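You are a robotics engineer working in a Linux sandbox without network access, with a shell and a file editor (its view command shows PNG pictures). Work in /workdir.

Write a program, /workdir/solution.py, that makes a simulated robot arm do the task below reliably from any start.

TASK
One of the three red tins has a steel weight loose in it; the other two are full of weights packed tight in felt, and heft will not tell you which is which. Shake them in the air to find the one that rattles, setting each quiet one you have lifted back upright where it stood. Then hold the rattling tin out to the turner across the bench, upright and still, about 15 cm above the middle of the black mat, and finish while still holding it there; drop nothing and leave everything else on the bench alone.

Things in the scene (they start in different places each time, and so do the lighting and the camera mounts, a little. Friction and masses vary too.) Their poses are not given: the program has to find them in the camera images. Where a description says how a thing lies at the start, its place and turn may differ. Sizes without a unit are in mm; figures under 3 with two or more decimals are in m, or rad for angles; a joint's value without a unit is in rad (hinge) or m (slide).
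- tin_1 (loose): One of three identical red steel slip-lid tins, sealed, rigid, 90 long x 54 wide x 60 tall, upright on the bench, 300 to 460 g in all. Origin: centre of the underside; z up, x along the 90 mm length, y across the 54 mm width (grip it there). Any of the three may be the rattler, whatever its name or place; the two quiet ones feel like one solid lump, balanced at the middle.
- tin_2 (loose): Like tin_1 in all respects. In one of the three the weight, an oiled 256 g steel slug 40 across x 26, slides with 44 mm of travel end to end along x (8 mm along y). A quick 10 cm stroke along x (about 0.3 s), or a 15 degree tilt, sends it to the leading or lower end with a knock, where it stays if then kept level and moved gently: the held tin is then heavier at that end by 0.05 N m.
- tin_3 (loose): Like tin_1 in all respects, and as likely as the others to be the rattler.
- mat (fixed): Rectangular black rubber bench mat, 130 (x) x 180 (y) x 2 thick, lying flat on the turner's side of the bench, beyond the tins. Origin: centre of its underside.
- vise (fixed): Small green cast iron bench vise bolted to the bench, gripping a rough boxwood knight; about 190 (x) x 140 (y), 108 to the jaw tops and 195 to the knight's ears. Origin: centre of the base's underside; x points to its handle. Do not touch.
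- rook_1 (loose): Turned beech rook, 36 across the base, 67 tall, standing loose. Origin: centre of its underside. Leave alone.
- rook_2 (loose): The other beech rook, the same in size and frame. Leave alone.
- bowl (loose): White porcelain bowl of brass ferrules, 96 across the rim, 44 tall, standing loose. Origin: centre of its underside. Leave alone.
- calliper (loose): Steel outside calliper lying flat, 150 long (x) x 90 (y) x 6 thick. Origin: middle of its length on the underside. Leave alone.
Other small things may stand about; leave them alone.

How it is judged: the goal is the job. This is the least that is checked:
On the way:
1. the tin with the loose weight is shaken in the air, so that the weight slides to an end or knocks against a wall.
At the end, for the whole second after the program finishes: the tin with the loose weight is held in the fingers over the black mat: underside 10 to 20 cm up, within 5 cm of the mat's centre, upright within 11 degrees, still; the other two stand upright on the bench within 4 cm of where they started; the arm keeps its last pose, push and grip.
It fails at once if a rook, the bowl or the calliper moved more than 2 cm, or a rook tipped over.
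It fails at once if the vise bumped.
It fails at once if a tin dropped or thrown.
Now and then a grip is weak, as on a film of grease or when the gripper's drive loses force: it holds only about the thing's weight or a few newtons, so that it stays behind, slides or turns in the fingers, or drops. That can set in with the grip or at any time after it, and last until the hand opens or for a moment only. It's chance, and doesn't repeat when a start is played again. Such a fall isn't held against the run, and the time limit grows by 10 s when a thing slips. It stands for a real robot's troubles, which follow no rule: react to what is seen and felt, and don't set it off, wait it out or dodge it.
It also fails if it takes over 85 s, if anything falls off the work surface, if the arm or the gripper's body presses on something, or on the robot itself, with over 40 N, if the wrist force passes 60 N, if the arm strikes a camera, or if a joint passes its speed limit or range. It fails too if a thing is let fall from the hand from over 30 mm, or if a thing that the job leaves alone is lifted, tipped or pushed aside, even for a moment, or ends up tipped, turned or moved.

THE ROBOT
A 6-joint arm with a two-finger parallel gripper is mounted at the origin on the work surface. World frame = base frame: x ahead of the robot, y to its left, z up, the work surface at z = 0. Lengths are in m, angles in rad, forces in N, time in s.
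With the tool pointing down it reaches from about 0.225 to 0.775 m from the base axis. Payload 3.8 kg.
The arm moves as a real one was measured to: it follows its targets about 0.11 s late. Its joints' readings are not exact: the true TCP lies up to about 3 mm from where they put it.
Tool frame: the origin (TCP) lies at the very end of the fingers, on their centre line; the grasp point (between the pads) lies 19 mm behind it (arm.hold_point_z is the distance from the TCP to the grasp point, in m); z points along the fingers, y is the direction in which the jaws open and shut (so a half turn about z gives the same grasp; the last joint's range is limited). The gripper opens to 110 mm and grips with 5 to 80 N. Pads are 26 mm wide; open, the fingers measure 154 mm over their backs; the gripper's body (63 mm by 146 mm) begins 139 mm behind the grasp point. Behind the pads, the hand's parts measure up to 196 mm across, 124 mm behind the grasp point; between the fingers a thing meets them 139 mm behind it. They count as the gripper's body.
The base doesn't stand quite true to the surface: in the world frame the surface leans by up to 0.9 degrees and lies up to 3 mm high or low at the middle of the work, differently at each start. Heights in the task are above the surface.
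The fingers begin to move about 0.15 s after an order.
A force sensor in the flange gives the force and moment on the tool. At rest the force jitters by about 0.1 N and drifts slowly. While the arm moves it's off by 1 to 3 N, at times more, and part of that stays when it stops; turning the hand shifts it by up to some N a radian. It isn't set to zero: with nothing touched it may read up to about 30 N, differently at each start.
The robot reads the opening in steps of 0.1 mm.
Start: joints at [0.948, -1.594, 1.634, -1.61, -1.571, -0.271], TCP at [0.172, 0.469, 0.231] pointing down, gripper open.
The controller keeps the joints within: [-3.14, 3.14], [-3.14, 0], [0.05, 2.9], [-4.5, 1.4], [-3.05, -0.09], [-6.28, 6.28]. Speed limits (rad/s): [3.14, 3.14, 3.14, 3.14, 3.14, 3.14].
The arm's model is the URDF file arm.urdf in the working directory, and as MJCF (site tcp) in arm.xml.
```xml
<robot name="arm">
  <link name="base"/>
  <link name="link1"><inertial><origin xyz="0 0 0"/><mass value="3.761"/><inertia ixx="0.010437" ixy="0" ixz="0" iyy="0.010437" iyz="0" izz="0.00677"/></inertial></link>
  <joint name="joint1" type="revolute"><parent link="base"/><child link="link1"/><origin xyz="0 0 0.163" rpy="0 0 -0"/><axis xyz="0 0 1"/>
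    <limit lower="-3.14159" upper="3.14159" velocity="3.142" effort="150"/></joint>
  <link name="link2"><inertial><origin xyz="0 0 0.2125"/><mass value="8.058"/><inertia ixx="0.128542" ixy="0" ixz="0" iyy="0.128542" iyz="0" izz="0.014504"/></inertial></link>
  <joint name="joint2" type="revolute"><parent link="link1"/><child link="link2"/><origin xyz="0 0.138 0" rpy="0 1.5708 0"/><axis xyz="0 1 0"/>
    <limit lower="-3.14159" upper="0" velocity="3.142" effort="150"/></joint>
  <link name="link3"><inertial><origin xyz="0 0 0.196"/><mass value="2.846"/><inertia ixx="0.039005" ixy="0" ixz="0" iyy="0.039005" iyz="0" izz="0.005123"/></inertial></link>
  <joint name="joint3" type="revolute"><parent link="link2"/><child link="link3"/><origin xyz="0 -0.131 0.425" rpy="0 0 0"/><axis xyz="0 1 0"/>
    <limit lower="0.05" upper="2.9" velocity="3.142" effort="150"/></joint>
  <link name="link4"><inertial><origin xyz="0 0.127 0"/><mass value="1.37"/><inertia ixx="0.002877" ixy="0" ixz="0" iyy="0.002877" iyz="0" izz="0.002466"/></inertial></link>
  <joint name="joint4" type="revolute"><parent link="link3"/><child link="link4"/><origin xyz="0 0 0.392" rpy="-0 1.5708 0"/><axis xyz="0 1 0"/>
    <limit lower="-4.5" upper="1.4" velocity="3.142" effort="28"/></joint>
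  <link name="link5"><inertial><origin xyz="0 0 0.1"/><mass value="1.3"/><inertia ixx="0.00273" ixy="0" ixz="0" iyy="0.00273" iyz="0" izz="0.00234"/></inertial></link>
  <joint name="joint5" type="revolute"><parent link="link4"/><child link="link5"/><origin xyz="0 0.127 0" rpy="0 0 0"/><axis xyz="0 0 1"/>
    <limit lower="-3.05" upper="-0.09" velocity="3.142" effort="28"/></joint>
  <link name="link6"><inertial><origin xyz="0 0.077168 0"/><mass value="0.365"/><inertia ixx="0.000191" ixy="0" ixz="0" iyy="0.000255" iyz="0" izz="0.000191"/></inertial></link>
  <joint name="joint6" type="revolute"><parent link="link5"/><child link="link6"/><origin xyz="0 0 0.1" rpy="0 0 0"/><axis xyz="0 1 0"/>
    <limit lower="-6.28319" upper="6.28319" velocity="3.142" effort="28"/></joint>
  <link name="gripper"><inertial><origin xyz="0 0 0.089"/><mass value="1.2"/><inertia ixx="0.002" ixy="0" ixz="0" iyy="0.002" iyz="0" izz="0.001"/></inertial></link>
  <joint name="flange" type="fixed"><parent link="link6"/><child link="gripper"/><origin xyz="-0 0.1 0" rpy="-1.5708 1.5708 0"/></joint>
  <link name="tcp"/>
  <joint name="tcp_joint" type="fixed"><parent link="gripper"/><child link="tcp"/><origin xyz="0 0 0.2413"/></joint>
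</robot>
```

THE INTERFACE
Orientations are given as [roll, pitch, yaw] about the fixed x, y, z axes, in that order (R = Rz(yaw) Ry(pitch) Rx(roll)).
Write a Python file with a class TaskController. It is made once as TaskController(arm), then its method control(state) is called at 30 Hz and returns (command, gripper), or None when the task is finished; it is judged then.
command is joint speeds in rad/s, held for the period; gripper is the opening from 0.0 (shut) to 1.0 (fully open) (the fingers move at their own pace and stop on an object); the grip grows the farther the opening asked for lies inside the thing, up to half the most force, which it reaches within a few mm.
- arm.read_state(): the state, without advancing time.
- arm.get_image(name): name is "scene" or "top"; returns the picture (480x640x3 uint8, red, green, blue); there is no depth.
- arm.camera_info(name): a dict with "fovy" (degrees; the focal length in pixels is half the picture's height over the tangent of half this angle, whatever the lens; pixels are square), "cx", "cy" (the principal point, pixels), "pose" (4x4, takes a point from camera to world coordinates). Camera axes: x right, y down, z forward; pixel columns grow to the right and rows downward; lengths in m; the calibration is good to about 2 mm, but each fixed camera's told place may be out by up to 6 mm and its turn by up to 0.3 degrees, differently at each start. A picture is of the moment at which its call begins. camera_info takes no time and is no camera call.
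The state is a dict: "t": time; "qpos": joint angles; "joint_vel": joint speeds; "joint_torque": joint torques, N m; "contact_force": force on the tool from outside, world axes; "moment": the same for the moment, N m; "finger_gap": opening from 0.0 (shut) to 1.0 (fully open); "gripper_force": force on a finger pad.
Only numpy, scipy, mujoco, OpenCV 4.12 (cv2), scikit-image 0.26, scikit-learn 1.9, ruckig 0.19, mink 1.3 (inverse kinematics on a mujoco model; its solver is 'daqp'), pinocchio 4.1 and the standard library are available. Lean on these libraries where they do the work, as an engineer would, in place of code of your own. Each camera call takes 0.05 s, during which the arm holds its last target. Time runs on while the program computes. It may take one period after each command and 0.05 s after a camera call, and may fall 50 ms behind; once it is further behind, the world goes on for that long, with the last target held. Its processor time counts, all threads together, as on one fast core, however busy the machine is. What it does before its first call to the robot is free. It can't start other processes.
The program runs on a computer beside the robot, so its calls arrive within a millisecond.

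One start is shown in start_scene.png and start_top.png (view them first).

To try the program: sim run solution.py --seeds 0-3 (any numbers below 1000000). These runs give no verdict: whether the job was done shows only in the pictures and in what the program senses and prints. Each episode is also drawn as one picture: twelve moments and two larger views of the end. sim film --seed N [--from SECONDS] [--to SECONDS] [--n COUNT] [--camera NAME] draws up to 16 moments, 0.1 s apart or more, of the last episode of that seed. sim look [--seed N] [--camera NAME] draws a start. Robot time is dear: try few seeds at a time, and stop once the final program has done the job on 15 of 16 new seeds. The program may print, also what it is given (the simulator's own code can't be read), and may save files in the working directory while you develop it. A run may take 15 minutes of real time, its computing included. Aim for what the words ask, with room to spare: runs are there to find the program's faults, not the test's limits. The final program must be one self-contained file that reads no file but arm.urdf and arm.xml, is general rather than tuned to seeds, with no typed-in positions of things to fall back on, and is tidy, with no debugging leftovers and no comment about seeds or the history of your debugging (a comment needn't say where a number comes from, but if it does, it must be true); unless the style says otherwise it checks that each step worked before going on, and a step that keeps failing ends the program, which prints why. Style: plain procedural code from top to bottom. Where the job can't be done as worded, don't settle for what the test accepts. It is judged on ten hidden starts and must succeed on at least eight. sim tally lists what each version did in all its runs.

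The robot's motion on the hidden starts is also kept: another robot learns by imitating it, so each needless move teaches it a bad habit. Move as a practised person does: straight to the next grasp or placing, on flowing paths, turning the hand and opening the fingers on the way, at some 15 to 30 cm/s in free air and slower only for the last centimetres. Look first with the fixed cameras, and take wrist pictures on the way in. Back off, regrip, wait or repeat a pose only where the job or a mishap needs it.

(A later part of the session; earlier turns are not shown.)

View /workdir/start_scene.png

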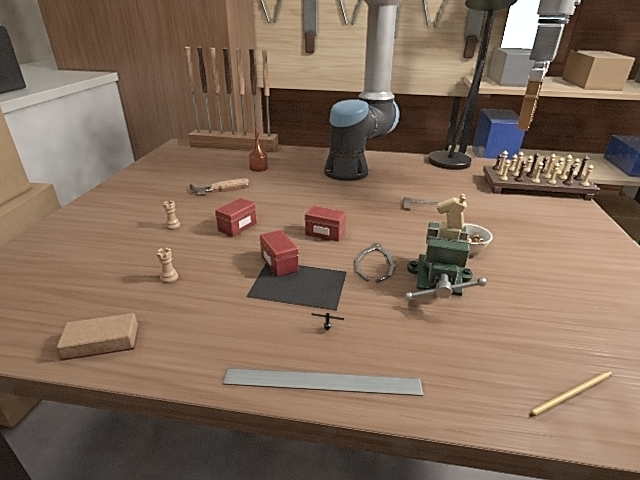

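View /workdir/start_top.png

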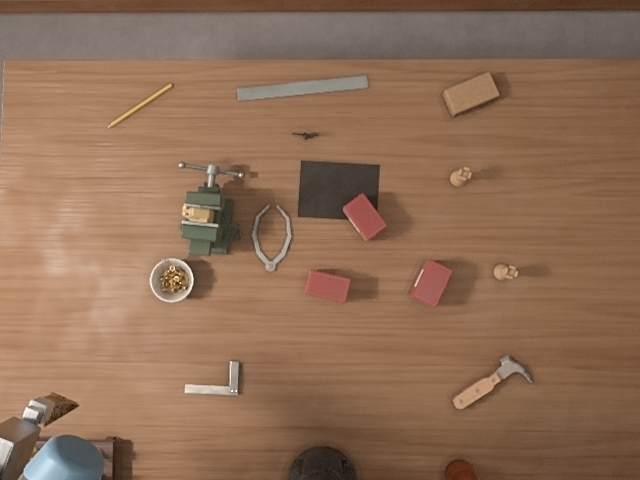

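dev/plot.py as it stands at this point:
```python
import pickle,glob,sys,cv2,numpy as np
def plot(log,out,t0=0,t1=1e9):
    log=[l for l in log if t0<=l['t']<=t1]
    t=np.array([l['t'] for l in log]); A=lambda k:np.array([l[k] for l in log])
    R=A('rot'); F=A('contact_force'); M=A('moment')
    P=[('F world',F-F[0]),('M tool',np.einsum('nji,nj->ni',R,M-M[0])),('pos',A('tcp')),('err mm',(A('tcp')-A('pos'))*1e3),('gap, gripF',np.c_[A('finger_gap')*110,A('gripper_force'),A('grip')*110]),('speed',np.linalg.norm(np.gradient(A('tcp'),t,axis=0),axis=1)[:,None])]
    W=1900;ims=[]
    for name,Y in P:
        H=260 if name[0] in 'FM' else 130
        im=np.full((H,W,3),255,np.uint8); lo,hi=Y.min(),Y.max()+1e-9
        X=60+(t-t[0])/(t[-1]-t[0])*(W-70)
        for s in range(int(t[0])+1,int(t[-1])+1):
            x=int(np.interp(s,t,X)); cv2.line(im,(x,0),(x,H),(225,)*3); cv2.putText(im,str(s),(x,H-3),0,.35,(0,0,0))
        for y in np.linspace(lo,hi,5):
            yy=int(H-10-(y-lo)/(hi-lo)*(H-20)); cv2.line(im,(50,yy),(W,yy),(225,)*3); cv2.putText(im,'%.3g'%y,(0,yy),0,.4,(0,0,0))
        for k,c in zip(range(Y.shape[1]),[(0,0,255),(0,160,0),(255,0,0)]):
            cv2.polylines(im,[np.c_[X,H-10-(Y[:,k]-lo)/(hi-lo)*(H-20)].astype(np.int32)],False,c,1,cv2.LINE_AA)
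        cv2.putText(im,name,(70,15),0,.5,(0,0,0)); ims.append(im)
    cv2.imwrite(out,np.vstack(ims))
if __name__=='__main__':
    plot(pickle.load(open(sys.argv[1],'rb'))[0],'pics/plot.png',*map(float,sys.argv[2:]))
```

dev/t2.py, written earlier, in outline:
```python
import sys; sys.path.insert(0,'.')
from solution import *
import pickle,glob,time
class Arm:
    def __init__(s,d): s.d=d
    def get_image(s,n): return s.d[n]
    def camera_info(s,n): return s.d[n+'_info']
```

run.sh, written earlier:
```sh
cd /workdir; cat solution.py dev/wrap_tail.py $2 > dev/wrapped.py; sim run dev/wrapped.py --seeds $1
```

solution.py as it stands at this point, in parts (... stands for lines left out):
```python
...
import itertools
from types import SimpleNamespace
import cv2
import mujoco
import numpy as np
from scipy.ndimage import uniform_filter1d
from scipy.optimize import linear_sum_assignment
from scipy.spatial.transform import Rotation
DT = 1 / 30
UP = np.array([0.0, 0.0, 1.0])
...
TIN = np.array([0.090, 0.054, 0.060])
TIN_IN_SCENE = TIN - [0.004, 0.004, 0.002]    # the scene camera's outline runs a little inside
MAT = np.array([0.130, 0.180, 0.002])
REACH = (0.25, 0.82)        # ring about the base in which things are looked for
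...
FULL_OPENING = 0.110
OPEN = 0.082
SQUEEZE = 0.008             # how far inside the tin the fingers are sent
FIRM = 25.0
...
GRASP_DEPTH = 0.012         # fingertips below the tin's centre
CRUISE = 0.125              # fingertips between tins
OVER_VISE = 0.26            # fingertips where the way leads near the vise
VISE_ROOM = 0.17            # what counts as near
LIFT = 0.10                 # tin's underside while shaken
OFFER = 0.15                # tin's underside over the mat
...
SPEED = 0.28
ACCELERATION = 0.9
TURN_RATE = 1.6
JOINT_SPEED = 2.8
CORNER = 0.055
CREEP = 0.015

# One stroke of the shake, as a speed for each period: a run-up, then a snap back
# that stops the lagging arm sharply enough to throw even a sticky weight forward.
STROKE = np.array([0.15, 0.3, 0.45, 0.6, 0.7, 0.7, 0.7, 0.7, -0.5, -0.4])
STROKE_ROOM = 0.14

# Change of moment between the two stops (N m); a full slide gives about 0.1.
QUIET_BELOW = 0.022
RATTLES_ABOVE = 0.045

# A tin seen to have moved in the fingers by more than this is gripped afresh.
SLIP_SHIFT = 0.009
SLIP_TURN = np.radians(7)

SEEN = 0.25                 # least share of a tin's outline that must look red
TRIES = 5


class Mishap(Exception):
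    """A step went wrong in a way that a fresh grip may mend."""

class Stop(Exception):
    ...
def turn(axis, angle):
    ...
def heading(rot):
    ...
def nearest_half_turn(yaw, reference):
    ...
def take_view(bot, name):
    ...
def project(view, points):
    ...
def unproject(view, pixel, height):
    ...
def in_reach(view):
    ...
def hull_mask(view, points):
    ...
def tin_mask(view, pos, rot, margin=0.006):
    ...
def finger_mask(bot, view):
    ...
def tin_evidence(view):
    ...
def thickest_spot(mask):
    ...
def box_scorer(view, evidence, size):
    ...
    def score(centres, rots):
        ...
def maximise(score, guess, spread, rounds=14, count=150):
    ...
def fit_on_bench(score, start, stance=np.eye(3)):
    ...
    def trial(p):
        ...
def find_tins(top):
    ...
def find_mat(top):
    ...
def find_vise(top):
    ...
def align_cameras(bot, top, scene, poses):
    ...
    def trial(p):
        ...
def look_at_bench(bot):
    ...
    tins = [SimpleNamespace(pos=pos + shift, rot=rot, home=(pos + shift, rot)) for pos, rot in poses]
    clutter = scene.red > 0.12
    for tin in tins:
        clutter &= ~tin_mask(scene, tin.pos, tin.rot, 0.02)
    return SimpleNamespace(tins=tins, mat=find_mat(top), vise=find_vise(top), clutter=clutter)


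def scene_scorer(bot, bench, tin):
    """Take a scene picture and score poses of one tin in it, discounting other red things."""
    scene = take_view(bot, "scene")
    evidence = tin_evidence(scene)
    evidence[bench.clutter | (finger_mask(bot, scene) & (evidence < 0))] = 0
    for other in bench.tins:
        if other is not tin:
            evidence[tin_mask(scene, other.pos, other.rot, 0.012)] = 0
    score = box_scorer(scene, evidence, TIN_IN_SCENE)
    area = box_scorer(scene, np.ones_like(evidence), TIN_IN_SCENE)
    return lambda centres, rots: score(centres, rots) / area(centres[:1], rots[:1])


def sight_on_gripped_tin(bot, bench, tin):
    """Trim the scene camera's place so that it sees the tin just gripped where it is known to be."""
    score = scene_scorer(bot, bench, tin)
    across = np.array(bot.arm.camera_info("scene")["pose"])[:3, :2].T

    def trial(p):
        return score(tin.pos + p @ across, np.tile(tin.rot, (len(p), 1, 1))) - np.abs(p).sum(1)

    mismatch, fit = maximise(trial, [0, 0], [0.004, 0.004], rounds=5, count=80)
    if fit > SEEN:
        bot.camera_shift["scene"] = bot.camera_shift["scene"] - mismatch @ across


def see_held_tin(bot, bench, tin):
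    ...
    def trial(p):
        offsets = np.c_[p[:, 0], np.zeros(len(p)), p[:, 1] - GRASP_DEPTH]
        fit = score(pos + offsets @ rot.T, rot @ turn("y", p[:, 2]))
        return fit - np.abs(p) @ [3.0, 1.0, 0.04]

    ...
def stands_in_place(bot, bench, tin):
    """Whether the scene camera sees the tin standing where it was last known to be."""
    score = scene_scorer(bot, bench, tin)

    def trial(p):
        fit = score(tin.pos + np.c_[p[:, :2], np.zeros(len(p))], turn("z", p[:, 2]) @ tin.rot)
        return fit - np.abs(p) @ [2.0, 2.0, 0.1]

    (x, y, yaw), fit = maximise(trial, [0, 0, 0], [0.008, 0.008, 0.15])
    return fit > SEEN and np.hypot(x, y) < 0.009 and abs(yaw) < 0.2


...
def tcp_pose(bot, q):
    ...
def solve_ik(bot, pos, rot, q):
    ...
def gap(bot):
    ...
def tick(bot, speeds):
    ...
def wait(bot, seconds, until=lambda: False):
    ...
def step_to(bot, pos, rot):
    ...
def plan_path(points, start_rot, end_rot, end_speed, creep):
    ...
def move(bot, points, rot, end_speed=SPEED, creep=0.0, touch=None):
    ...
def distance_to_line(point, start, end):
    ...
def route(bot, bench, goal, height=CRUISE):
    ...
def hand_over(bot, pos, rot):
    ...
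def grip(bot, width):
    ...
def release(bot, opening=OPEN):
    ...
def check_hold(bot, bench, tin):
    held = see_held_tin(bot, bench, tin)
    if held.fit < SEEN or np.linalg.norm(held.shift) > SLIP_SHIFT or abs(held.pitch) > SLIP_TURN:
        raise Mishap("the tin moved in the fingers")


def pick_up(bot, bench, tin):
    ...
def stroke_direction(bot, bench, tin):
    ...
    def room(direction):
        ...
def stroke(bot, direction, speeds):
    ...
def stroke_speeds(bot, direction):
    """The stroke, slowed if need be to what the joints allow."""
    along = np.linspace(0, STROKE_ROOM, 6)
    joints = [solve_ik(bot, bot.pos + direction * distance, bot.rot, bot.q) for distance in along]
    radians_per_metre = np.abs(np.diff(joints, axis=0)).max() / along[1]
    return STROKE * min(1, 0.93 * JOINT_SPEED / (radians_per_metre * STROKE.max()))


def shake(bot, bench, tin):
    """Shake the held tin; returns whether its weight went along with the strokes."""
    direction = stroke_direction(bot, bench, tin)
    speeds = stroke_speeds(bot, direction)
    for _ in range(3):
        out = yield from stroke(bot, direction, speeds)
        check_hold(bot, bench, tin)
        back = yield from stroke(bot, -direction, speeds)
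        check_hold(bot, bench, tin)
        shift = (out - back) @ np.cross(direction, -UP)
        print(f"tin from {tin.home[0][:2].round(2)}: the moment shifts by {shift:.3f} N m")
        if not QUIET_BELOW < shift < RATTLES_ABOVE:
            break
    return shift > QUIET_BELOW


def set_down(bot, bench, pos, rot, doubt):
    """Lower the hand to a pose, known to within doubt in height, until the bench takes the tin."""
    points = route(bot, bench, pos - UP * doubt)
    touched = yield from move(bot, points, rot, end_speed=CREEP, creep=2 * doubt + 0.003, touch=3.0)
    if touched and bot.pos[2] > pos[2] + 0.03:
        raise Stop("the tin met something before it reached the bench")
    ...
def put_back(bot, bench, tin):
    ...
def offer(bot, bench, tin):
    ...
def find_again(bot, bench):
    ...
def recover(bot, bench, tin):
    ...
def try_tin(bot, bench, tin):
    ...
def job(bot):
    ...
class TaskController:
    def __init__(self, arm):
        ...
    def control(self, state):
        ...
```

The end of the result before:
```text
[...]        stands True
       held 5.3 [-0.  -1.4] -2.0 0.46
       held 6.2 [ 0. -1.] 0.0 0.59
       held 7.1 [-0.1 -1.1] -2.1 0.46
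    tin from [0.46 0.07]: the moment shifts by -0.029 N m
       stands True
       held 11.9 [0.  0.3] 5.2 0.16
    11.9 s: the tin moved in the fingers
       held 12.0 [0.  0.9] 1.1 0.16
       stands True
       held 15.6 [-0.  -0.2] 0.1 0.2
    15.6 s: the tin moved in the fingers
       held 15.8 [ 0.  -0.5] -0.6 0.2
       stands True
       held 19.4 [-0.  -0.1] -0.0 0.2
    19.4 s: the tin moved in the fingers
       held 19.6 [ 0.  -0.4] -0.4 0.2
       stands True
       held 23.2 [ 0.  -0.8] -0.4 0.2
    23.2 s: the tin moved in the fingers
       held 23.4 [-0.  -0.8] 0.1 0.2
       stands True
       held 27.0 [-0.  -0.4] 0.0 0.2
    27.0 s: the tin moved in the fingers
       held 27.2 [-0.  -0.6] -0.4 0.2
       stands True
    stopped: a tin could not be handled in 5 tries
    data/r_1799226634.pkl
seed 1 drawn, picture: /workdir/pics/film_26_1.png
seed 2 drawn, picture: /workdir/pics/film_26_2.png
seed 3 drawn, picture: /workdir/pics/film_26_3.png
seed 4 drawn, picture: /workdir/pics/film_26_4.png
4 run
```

```bash
cd /workdir; python - <<'E'
import pickle,numpy as np,cv2
np.set_printoptions(precision=3,suppress=True,linewidth=220)
for f,t0 in (('612',9.7),('587',4.0),('634',3.4)):
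  log,pics,info=pickle.load(open(f'data/r_1799226{f}.pkl','rb'))
  g=[l for l in log if t0-.7<l['t']<t0+.3]
  print(np.array([[l['gripper_force'],l['finger_gap']*110,l['tcp'][2]*1e3] for l in g]).T.round(1))
for t0 in (5.3,6.2,7.1):
  g=[l for l in log if t0-.4<l['t']<t0+.02]; R=g[0]['rot']
  print((np.array([l['moment'] for l in g])@R).T); print((np.array([l['contact_force'] for l in g])@R).mean(0))
o=[p[2][100:340,160:480,::-1] for p in pics if p[0]=='scene']
cv2.imwrite('pics/z.png',np.vstack([np.hstack(o[k:k+5]) for k in (0,5)]))
E
python dev/plot.py data/r_1799226602.pkl
```

View /workdir/pics/z.png

View /workdir/pics/plot.png

```text
[[ 0.   0.8  0.3 40.  40.  40.  40.  33.1 24.1 22.2 21.8 21.7 21.7 21.7 21.7 21.7 21.6  6.5  0.   0.   0.   0.   0.   0.   0.   0.   0.   0.   0. ]
 [72.9 62.2 54.1 51.8 51.8 51.8 51.8 52.1 52.6 52.7 52.7 52.7 52.6 52.4 52.1 51.7 50.9 48.9 47.4 46.7 46.4 46.2 46.  46.  46.  46.  46.  47.5 55.1]
 [18.  18.  18.  18.  18.  18.  18.1 18.1 18.5 19.4 21.  23.5 26.9 31.3 36.7 43.  50.3 58.3 66.8 75.3 82.6 87.6 90.3 91.7 92.3 92.6 92.7 92.8 92.8]]
[[ 0.   0.   0.   0.   0.   0.   0.   0.   0.   0.   0.   0.   0.   0.   1.5 40.  40.  40.  22.   6.7  2.7  2.1  1.9  1.9  1.9  1.9  1.9  1.9]
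 [82.  82.  82.  82.  82.  82.  82.  82.  82.  82.  82.  80.4 72.9 62.2 54.1 51.9 51.9 51.9 52.6 53.4 53.7 53.7 53.7 53.7 53.7 53.7 53.7 53.7]
 [31.3 28.6 26.2 24.1 22.4 21.1 20.  19.1 18.6 18.3 18.1 18.1 18.  18.  18.  18.  18.  18.  18.  18.1 18.6 19.5 20.7 21.6 22.2 22.5 22.6 22.7]]
[[ 0.   0.   0.   0.   0.   0.   0.   0.   0.   0.   0.   0.   0.   1.1 40.  40.  40.  29.7  9.4  6.1  5.5  5.3  5.3  5.3  5.3  5.3  5.3  5.3]
 [82.  82.  82.  82.  82.  82.  82.  82.  82.  82.  80.4 72.9 62.2 54.1 51.9 51.9 51.9 52.2 53.3 53.4 53.6 53.6 53.6 53.6 53.6 53.6 53.6 53.6]
 [29.9 27.3 25.1 23.1 21.5 20.3 19.4 18.7 18.4 18.2 18.1 18.  18.  18.  18.  18.  18.  18.  18.1 18.6 19.5 20.7 21.6 22.2 22.5 22.6 22.7 22.8]]
[[-0.036 -0.033 -0.018 -0.017 -0.042 -0.034 -0.041 -0.034 -0.027 -0.023 -0.033 -0.046 -0.041]
 [ 0.056  0.049  0.06   0.058  0.046  0.043  0.037  0.04   0.048  0.056  0.058  0.05   0.048]
 [-0.031 -0.027 -0.028 -0.022 -0.029 -0.027 -0.027 -0.02  -0.019 -0.027 -0.027 -0.032 -0.028]]
[1.94  1.244 4.982]
[[-0.044 -0.053 -0.055 -0.042 -0.046 -0.043 -0.034 -0.036 -0.036 -0.034 -0.037 -0.032]
 [ 0.25   0.177  0.108  0.079  0.061  0.049  0.048  0.036  0.039  0.036  0.042  0.04 ]
 [-0.029 -0.024 -0.026 -0.03  -0.029 -0.026 -0.031 -0.019 -0.02  -0.025 -0.025 -0.029]]
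[2.104 1.447 5.654]
[[-0.05  -0.029 -0.023 -0.019 -0.019 -0.031 -0.031 -0.037 -0.033 -0.029 -0.029 -0.025]
 [-0.152 -0.052 -0.004  0.038  0.05   0.066  0.061  0.065  0.068  0.066  0.064  0.074]
 [-0.023 -0.033 -0.03  -0.029 -0.032 -0.033 -0.031 -0.035 -0.032 -0.033 -0.031 -0.033]]
[2.438 1.224 5.624]
```

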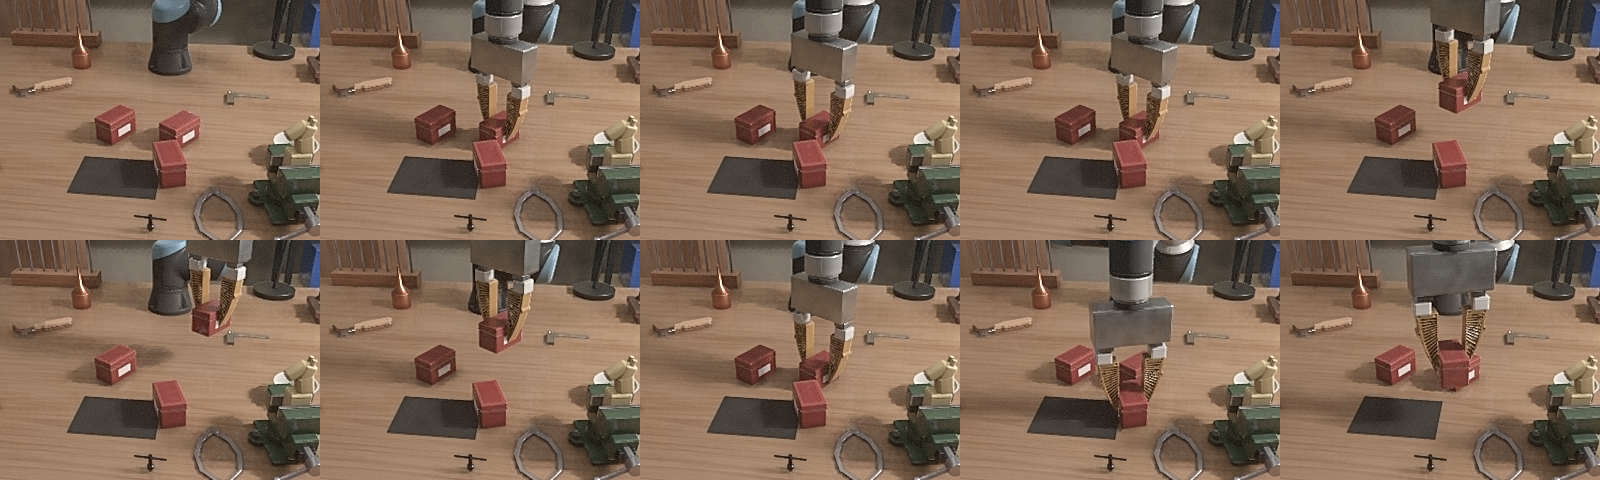

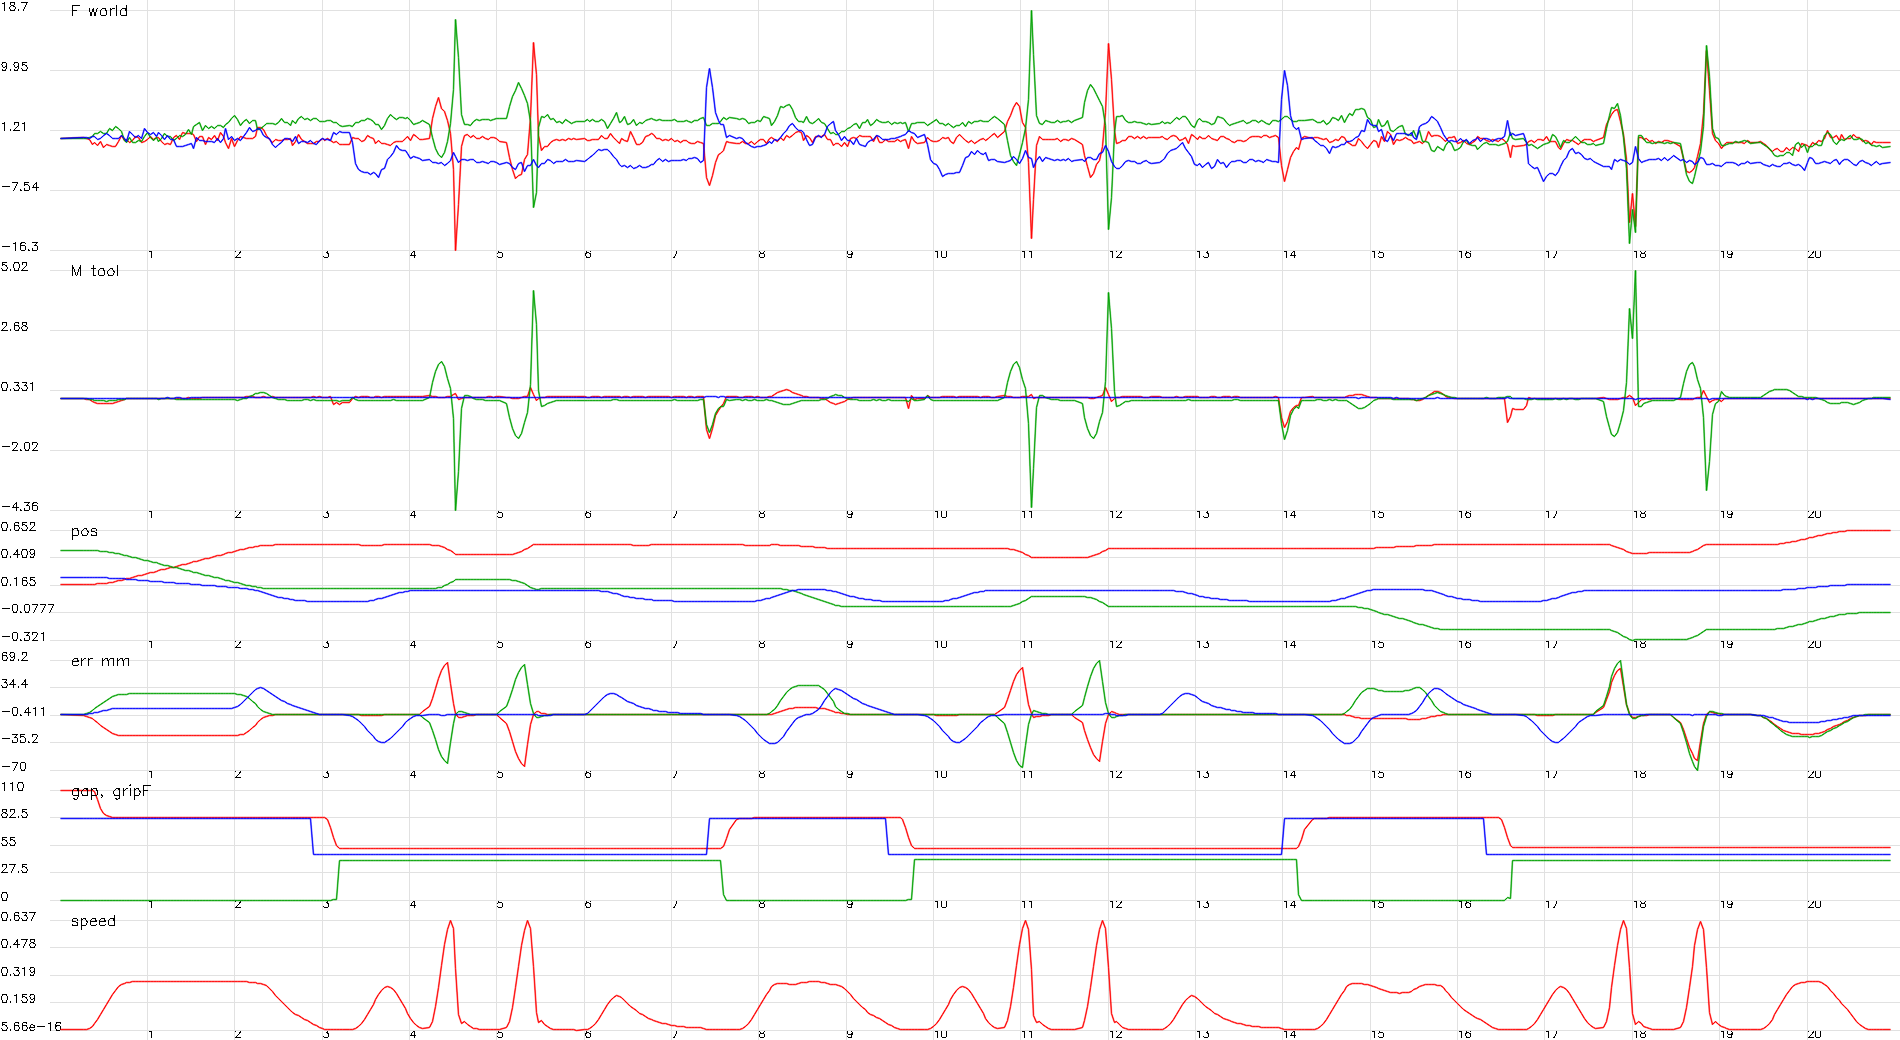

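```bash
cd /workdir; cat > dev/ed.py <<'E'
s=open('/workdir/solution.py').read()
def sub(a,b):
    global s
    assert s.count(a)==1,(s.count(a),a)
    s=s.replace(a,b)
def func(name,new):
    global s
    i=s.index('def %s('%name); j=s.index('\n\n\n',i)
    s=s[:i]+new.strip('\n')+s[j:]
def save(): open('/workdir/solution.py','w').write(s)
E
python - <<'E'
import sys; sys.path.insert(0,'dev')
from ed import *
sub('''# Change of moment between the two stops (N m); a full slide gives about 0.1.
QUIET_BELOW = 0.022
RATTLES_ABOVE = 0.045
''','''# Change of moment between the two stops (N m): a full slide gives about 0.11.
# A reading within DOUBT of the dividing line calls for another shake.
RATTLE = 0.05
DOUBT = 0.022
''')
func('shake','''
def shake(bot, bench, tin):
    """Shake the held tin; returns whether its weight went along with the strokes."""
    direction = stroke_direction(bot, bench, tin)
    speeds = stroke_speeds(bot, direction)
    shifts = []
    while len(shifts) < 3:
        out = yield from stroke(bot, direction, speeds)
        check_hold(bot, bench, tin)
        back = yield from stroke(bot, -direction, speeds)
        check_hold(bot, bench, tin)
        shifts.append((out - back) @ np.cross(direction, -UP))
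        print(f"tin from {tin.home[0][:2].round(2)}: the moment shifts by {shifts[-1]:.3f} N m")
        if abs(np.mean(shifts) - RATTLE) > DOUBT / len(shifts):
            break
    return np.mean(shifts) > RATTLE
''')
func('scene_scorer','''
def scene_scorer(bot, bench, tin):
    """Take a scene picture and make a function that scores poses of one tin in it.

    The score is the evidence inside the outline, as a share of its area, less SEEN
    for the part of it that can be judged: positive unless the picture speaks
    against the pose. Other red things, the fingers and the vise count for nothing.
    """
    scene = take_view(bot, "scene")
    evidence = tin_evidence(scene)
    vise = hull_mask(scene, bench.vise * [1, 1, 0] + list(itertools.product((-0.05, 0.05), (-0.05, 0.05), (0, 0.2))))
    ignored = bench.clutter | ((finger_mask(bot, scene) | vise) & (evidence < 0))
    for other in bench.tins:
        if other is not tin:
            ignored |= tin_mask(scene, other.pos, other.rot, 0.008)
    score = box_scorer(scene, np.where(ignored, 0, evidence - SEEN), TIN_IN_SCENE)
    area = box_scorer(scene, np.ones_like(evidence), TIN_IN_SCENE)
    return lambda centres, rots: score(centres, rots) / area(centres[:1], rots[:1])
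''')
sub("SEEN = 0.25                 # least share of a tin's outline that must look red","SEEN = 0.2                  # least mean evidence inside the outline of a tin that is there")
sub("    if fit > SEEN:\n","    if fit > 0:\n")
sub("return fit > SEEN and","return fit > 0 and")
sub("if held.fit < SEEN or","if held.fit < -0.05 or")
sub("[3.0, 1.0, 0.04]","[3.0, 1.0, 0.1]")
save()
E
sh dev/run.sh 4-9
```

```text
seed 4: ran (22.12 s, 0.1 s of it while the program computed)
  peaks (forces smoothed over 0.04 s; joint_speed as a share of its limit): {'wrist_N': 16.79, 'joint_speed': 0.59}
  printed:
       held 4.2 [-0.1 -0.3] 2.0 0.33
       held 5.0 [ 0.1 -0.5] 0.1 0.45
       held 5.9 [-0.2 -1.8] -0.3 0.33
    tin from [0.46 0.07]: the moment shifts by -0.006 N m
       stands True
       held 10.7 [0.  0.2] 0.5 0.16
       held 11.6 [0.  1.6] 0.3 0.62
       held 12.5 [-0.   0.7] 0.0 0.16
    tin from [0.6  0.06]: the moment shifts by -0.029 N m
       stands True
       held 17.4 [-0.  -1.7] 0.3 0.35
       held 18.3 [0.1 0.4] -0.0 0.35
       held 19.2 [ 0.  -1.4] 0.3 0.35
    tin from [ 0.45 -0.09]: the moment shifts by 0.090 N m
       held 20.6 [-0.  -0.1] 0.1 0.36
    holding the rattling tin over the mat
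    data/r_1799226748.pkl
seed 5: ran (8.87 s, 0.12 s of it while the program computed)
  peaks (forces smoothed over 0.04 s; joint_speed as a share of its limit): {'wrist_N': 14.32, 'joint_speed': 0.47}
  printed:
       held 3.6 [-0.  -0.1] -2.0 0.48
       held 4.5 [-0.  -0.4] 0.0 0.49
       held 5.4 [-0.   0.2] -2.1 0.48
    tin from [0.37 0.2 ]: the moment shifts by 0.123 N m
       held 7.4 [-1.5 -0.1] 0.2 0.49
    holding the rattling tin over the mat
    data/r_1799226709.pkl
seed 6: ran (9.05 s, 0.17 s of it while the program computed)
  peaks (forces smoothed over 0.04 s; joint_speed as a share of its limit): {'wrist_N': 15.2, 'joint_speed': 0.49}
  printed:
       held 4.1 [0.  0.2] 0.5 0.36
       held 5.0 [0.1 0.4] 0.1 0.22
       held 5.9 [0.1 0.4] 0.6 0.36
    tin from [0.46 0.11]: the moment shifts by 0.105 N m
       held 7.6 [-0.   1.7] -0.7 0.32
    holding the rattling tin over the mat
    data/r_1799226711.pkl
seed 7: ran (9.13 s, 0.05 s of it while the program computed)
  peaks (forces smoothed over 0.04 s; joint_speed as a share of its limit): {'wrist_N': 14.77, 'joint_speed': 0.6}
  printed:
       held 4.3 [-0.  0.] 0.5 0.55
       held 5.2 [-0.   1.3] -0.0 0.43
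       held 6.1 [ 0.  -0.3] 0.0 0.55
    tin from [0.57 0.09]: the moment shifts by 0.100 N m
       held 7.7 [-0.   0.8] 0.4 0.47
    holding the rattling tin over the mat
    data/r_1799226708.pkl
seed 8: ran (22.37 s, 0.05 s of it while the program computed)
  peaks (forces smoothed over 0.04 s; joint_speed as a share of its limit): {'wrist_N': 16.09, 'joint_speed': 0.65}
  printed:
       held 4.0 [0.  0.6] -5.4 0.44
       held 4.8 [0.  1.6] -2.9 0.41
       held 5.7 [0.  0.7] -5.1 0.44
    tin from [0.43 0.1 ]: the moment shifts by 0.003 N m
       stands True
       held 10.6 [0.3 0.6] 0.8 0.33
       held 11.5 [-0.4  0. ] -0.0 0.02
       held 12.4 [0.1 0.6] 0.5 0.32
    tin from [ 0.54 -0.04]: the moment shifts by 0.012 N m
       stands True
       held 17.5 [-0.  -0.7] -0.2 0.36
       held 18.4 [-0.   0.2] -1.9 0.26
       held 19.2 [ 0.  -0.8] -0.1 0.36
    tin from [ 0.41 -0.21]: the moment shifts by 0.110 N m
       held 20.9 [ 1.2 -0.6] -1.0 0.36
    holding the rattling tin over the mat
    data/r_1799226780.pkl
seed 9: ran (8.78 s)
  peaks (forces smoothed over 0.04 s; joint_speed as a share of its limit): {'wrist_N': 14.72, 'joint_speed': 0.49}
  printed:
       held 3.9 [0.1 0.3] 1.3 0.44
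       held 4.8 [-0.  1.] -0.0 0.44
       held 5.7 [0.  0.6] 1.3 0.44
    tin from [0.47 0.14]: the moment shifts by 0.119 N m
       held 7.3 [-0.7 -0.3] 1.7 0.43
    holding the rattling tin over the mat
    data/r_1799226740.pkl
seed 4 drawn, picture: /workdir/pics/film_32_4.png
seed 5 drawn, picture: /workdir/pics/film_32_5.png
seed 6 drawn, picture: /workdir/pics/film_32_6.png
seed 7 drawn, picture: /workdir/pics/film_32_7.png
seed 8 drawn, picture: /workdir/pics/film_32_8.png
seed 9 drawn, picture: /workdir/pics/film_32_9.png
6 run
```

View /workdir/pics/film_32_8.png

```bash
cd /workdir; cat > dev/t5.py <<'E'
import sys; sys.path.insert(0,'dev')
from t2 import *
log,pics,info=pickle.load(open(sys.argv[1],'rb'))
bot=TaskController(Arm(dict(top=pics[0][2],scene=pics[1][2],state=pics[0][1],top_info=info['top'],scene_info=info['scene']))).bot; b=look_at_bench(bot); out=[]
for k in map(int,sys.argv[2:]):
    n,st,im0=pics[k]; bot.arm.d['scene']=im0; bot.state=st; pos,rot=tcp_pose(bot,st['qpos']); v=take_view(bot,'scene')
    u=project(v,pos).astype(int)-[45,55]; col=[]
    for src in (im0[...,::-1],cv2.cvtColor((tin_evidence(v)*127+128).astype(np.uint8),8),cv2.cvtColor((b.clutter*255).astype(np.uint8),8)):
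        col.append(cv2.resize(src[u[1]:u[1]+90,u[0]:u[0]+90],None,fx=4,fy=4,interpolation=0))
    out.append(np.vstack(col))
cv2.imwrite('pics/z.png',np.hstack(out))
E
python dev/t5.py data/r_1799226780.pkl 2 3 4 8 9
```

View /workdir/pics/z.png

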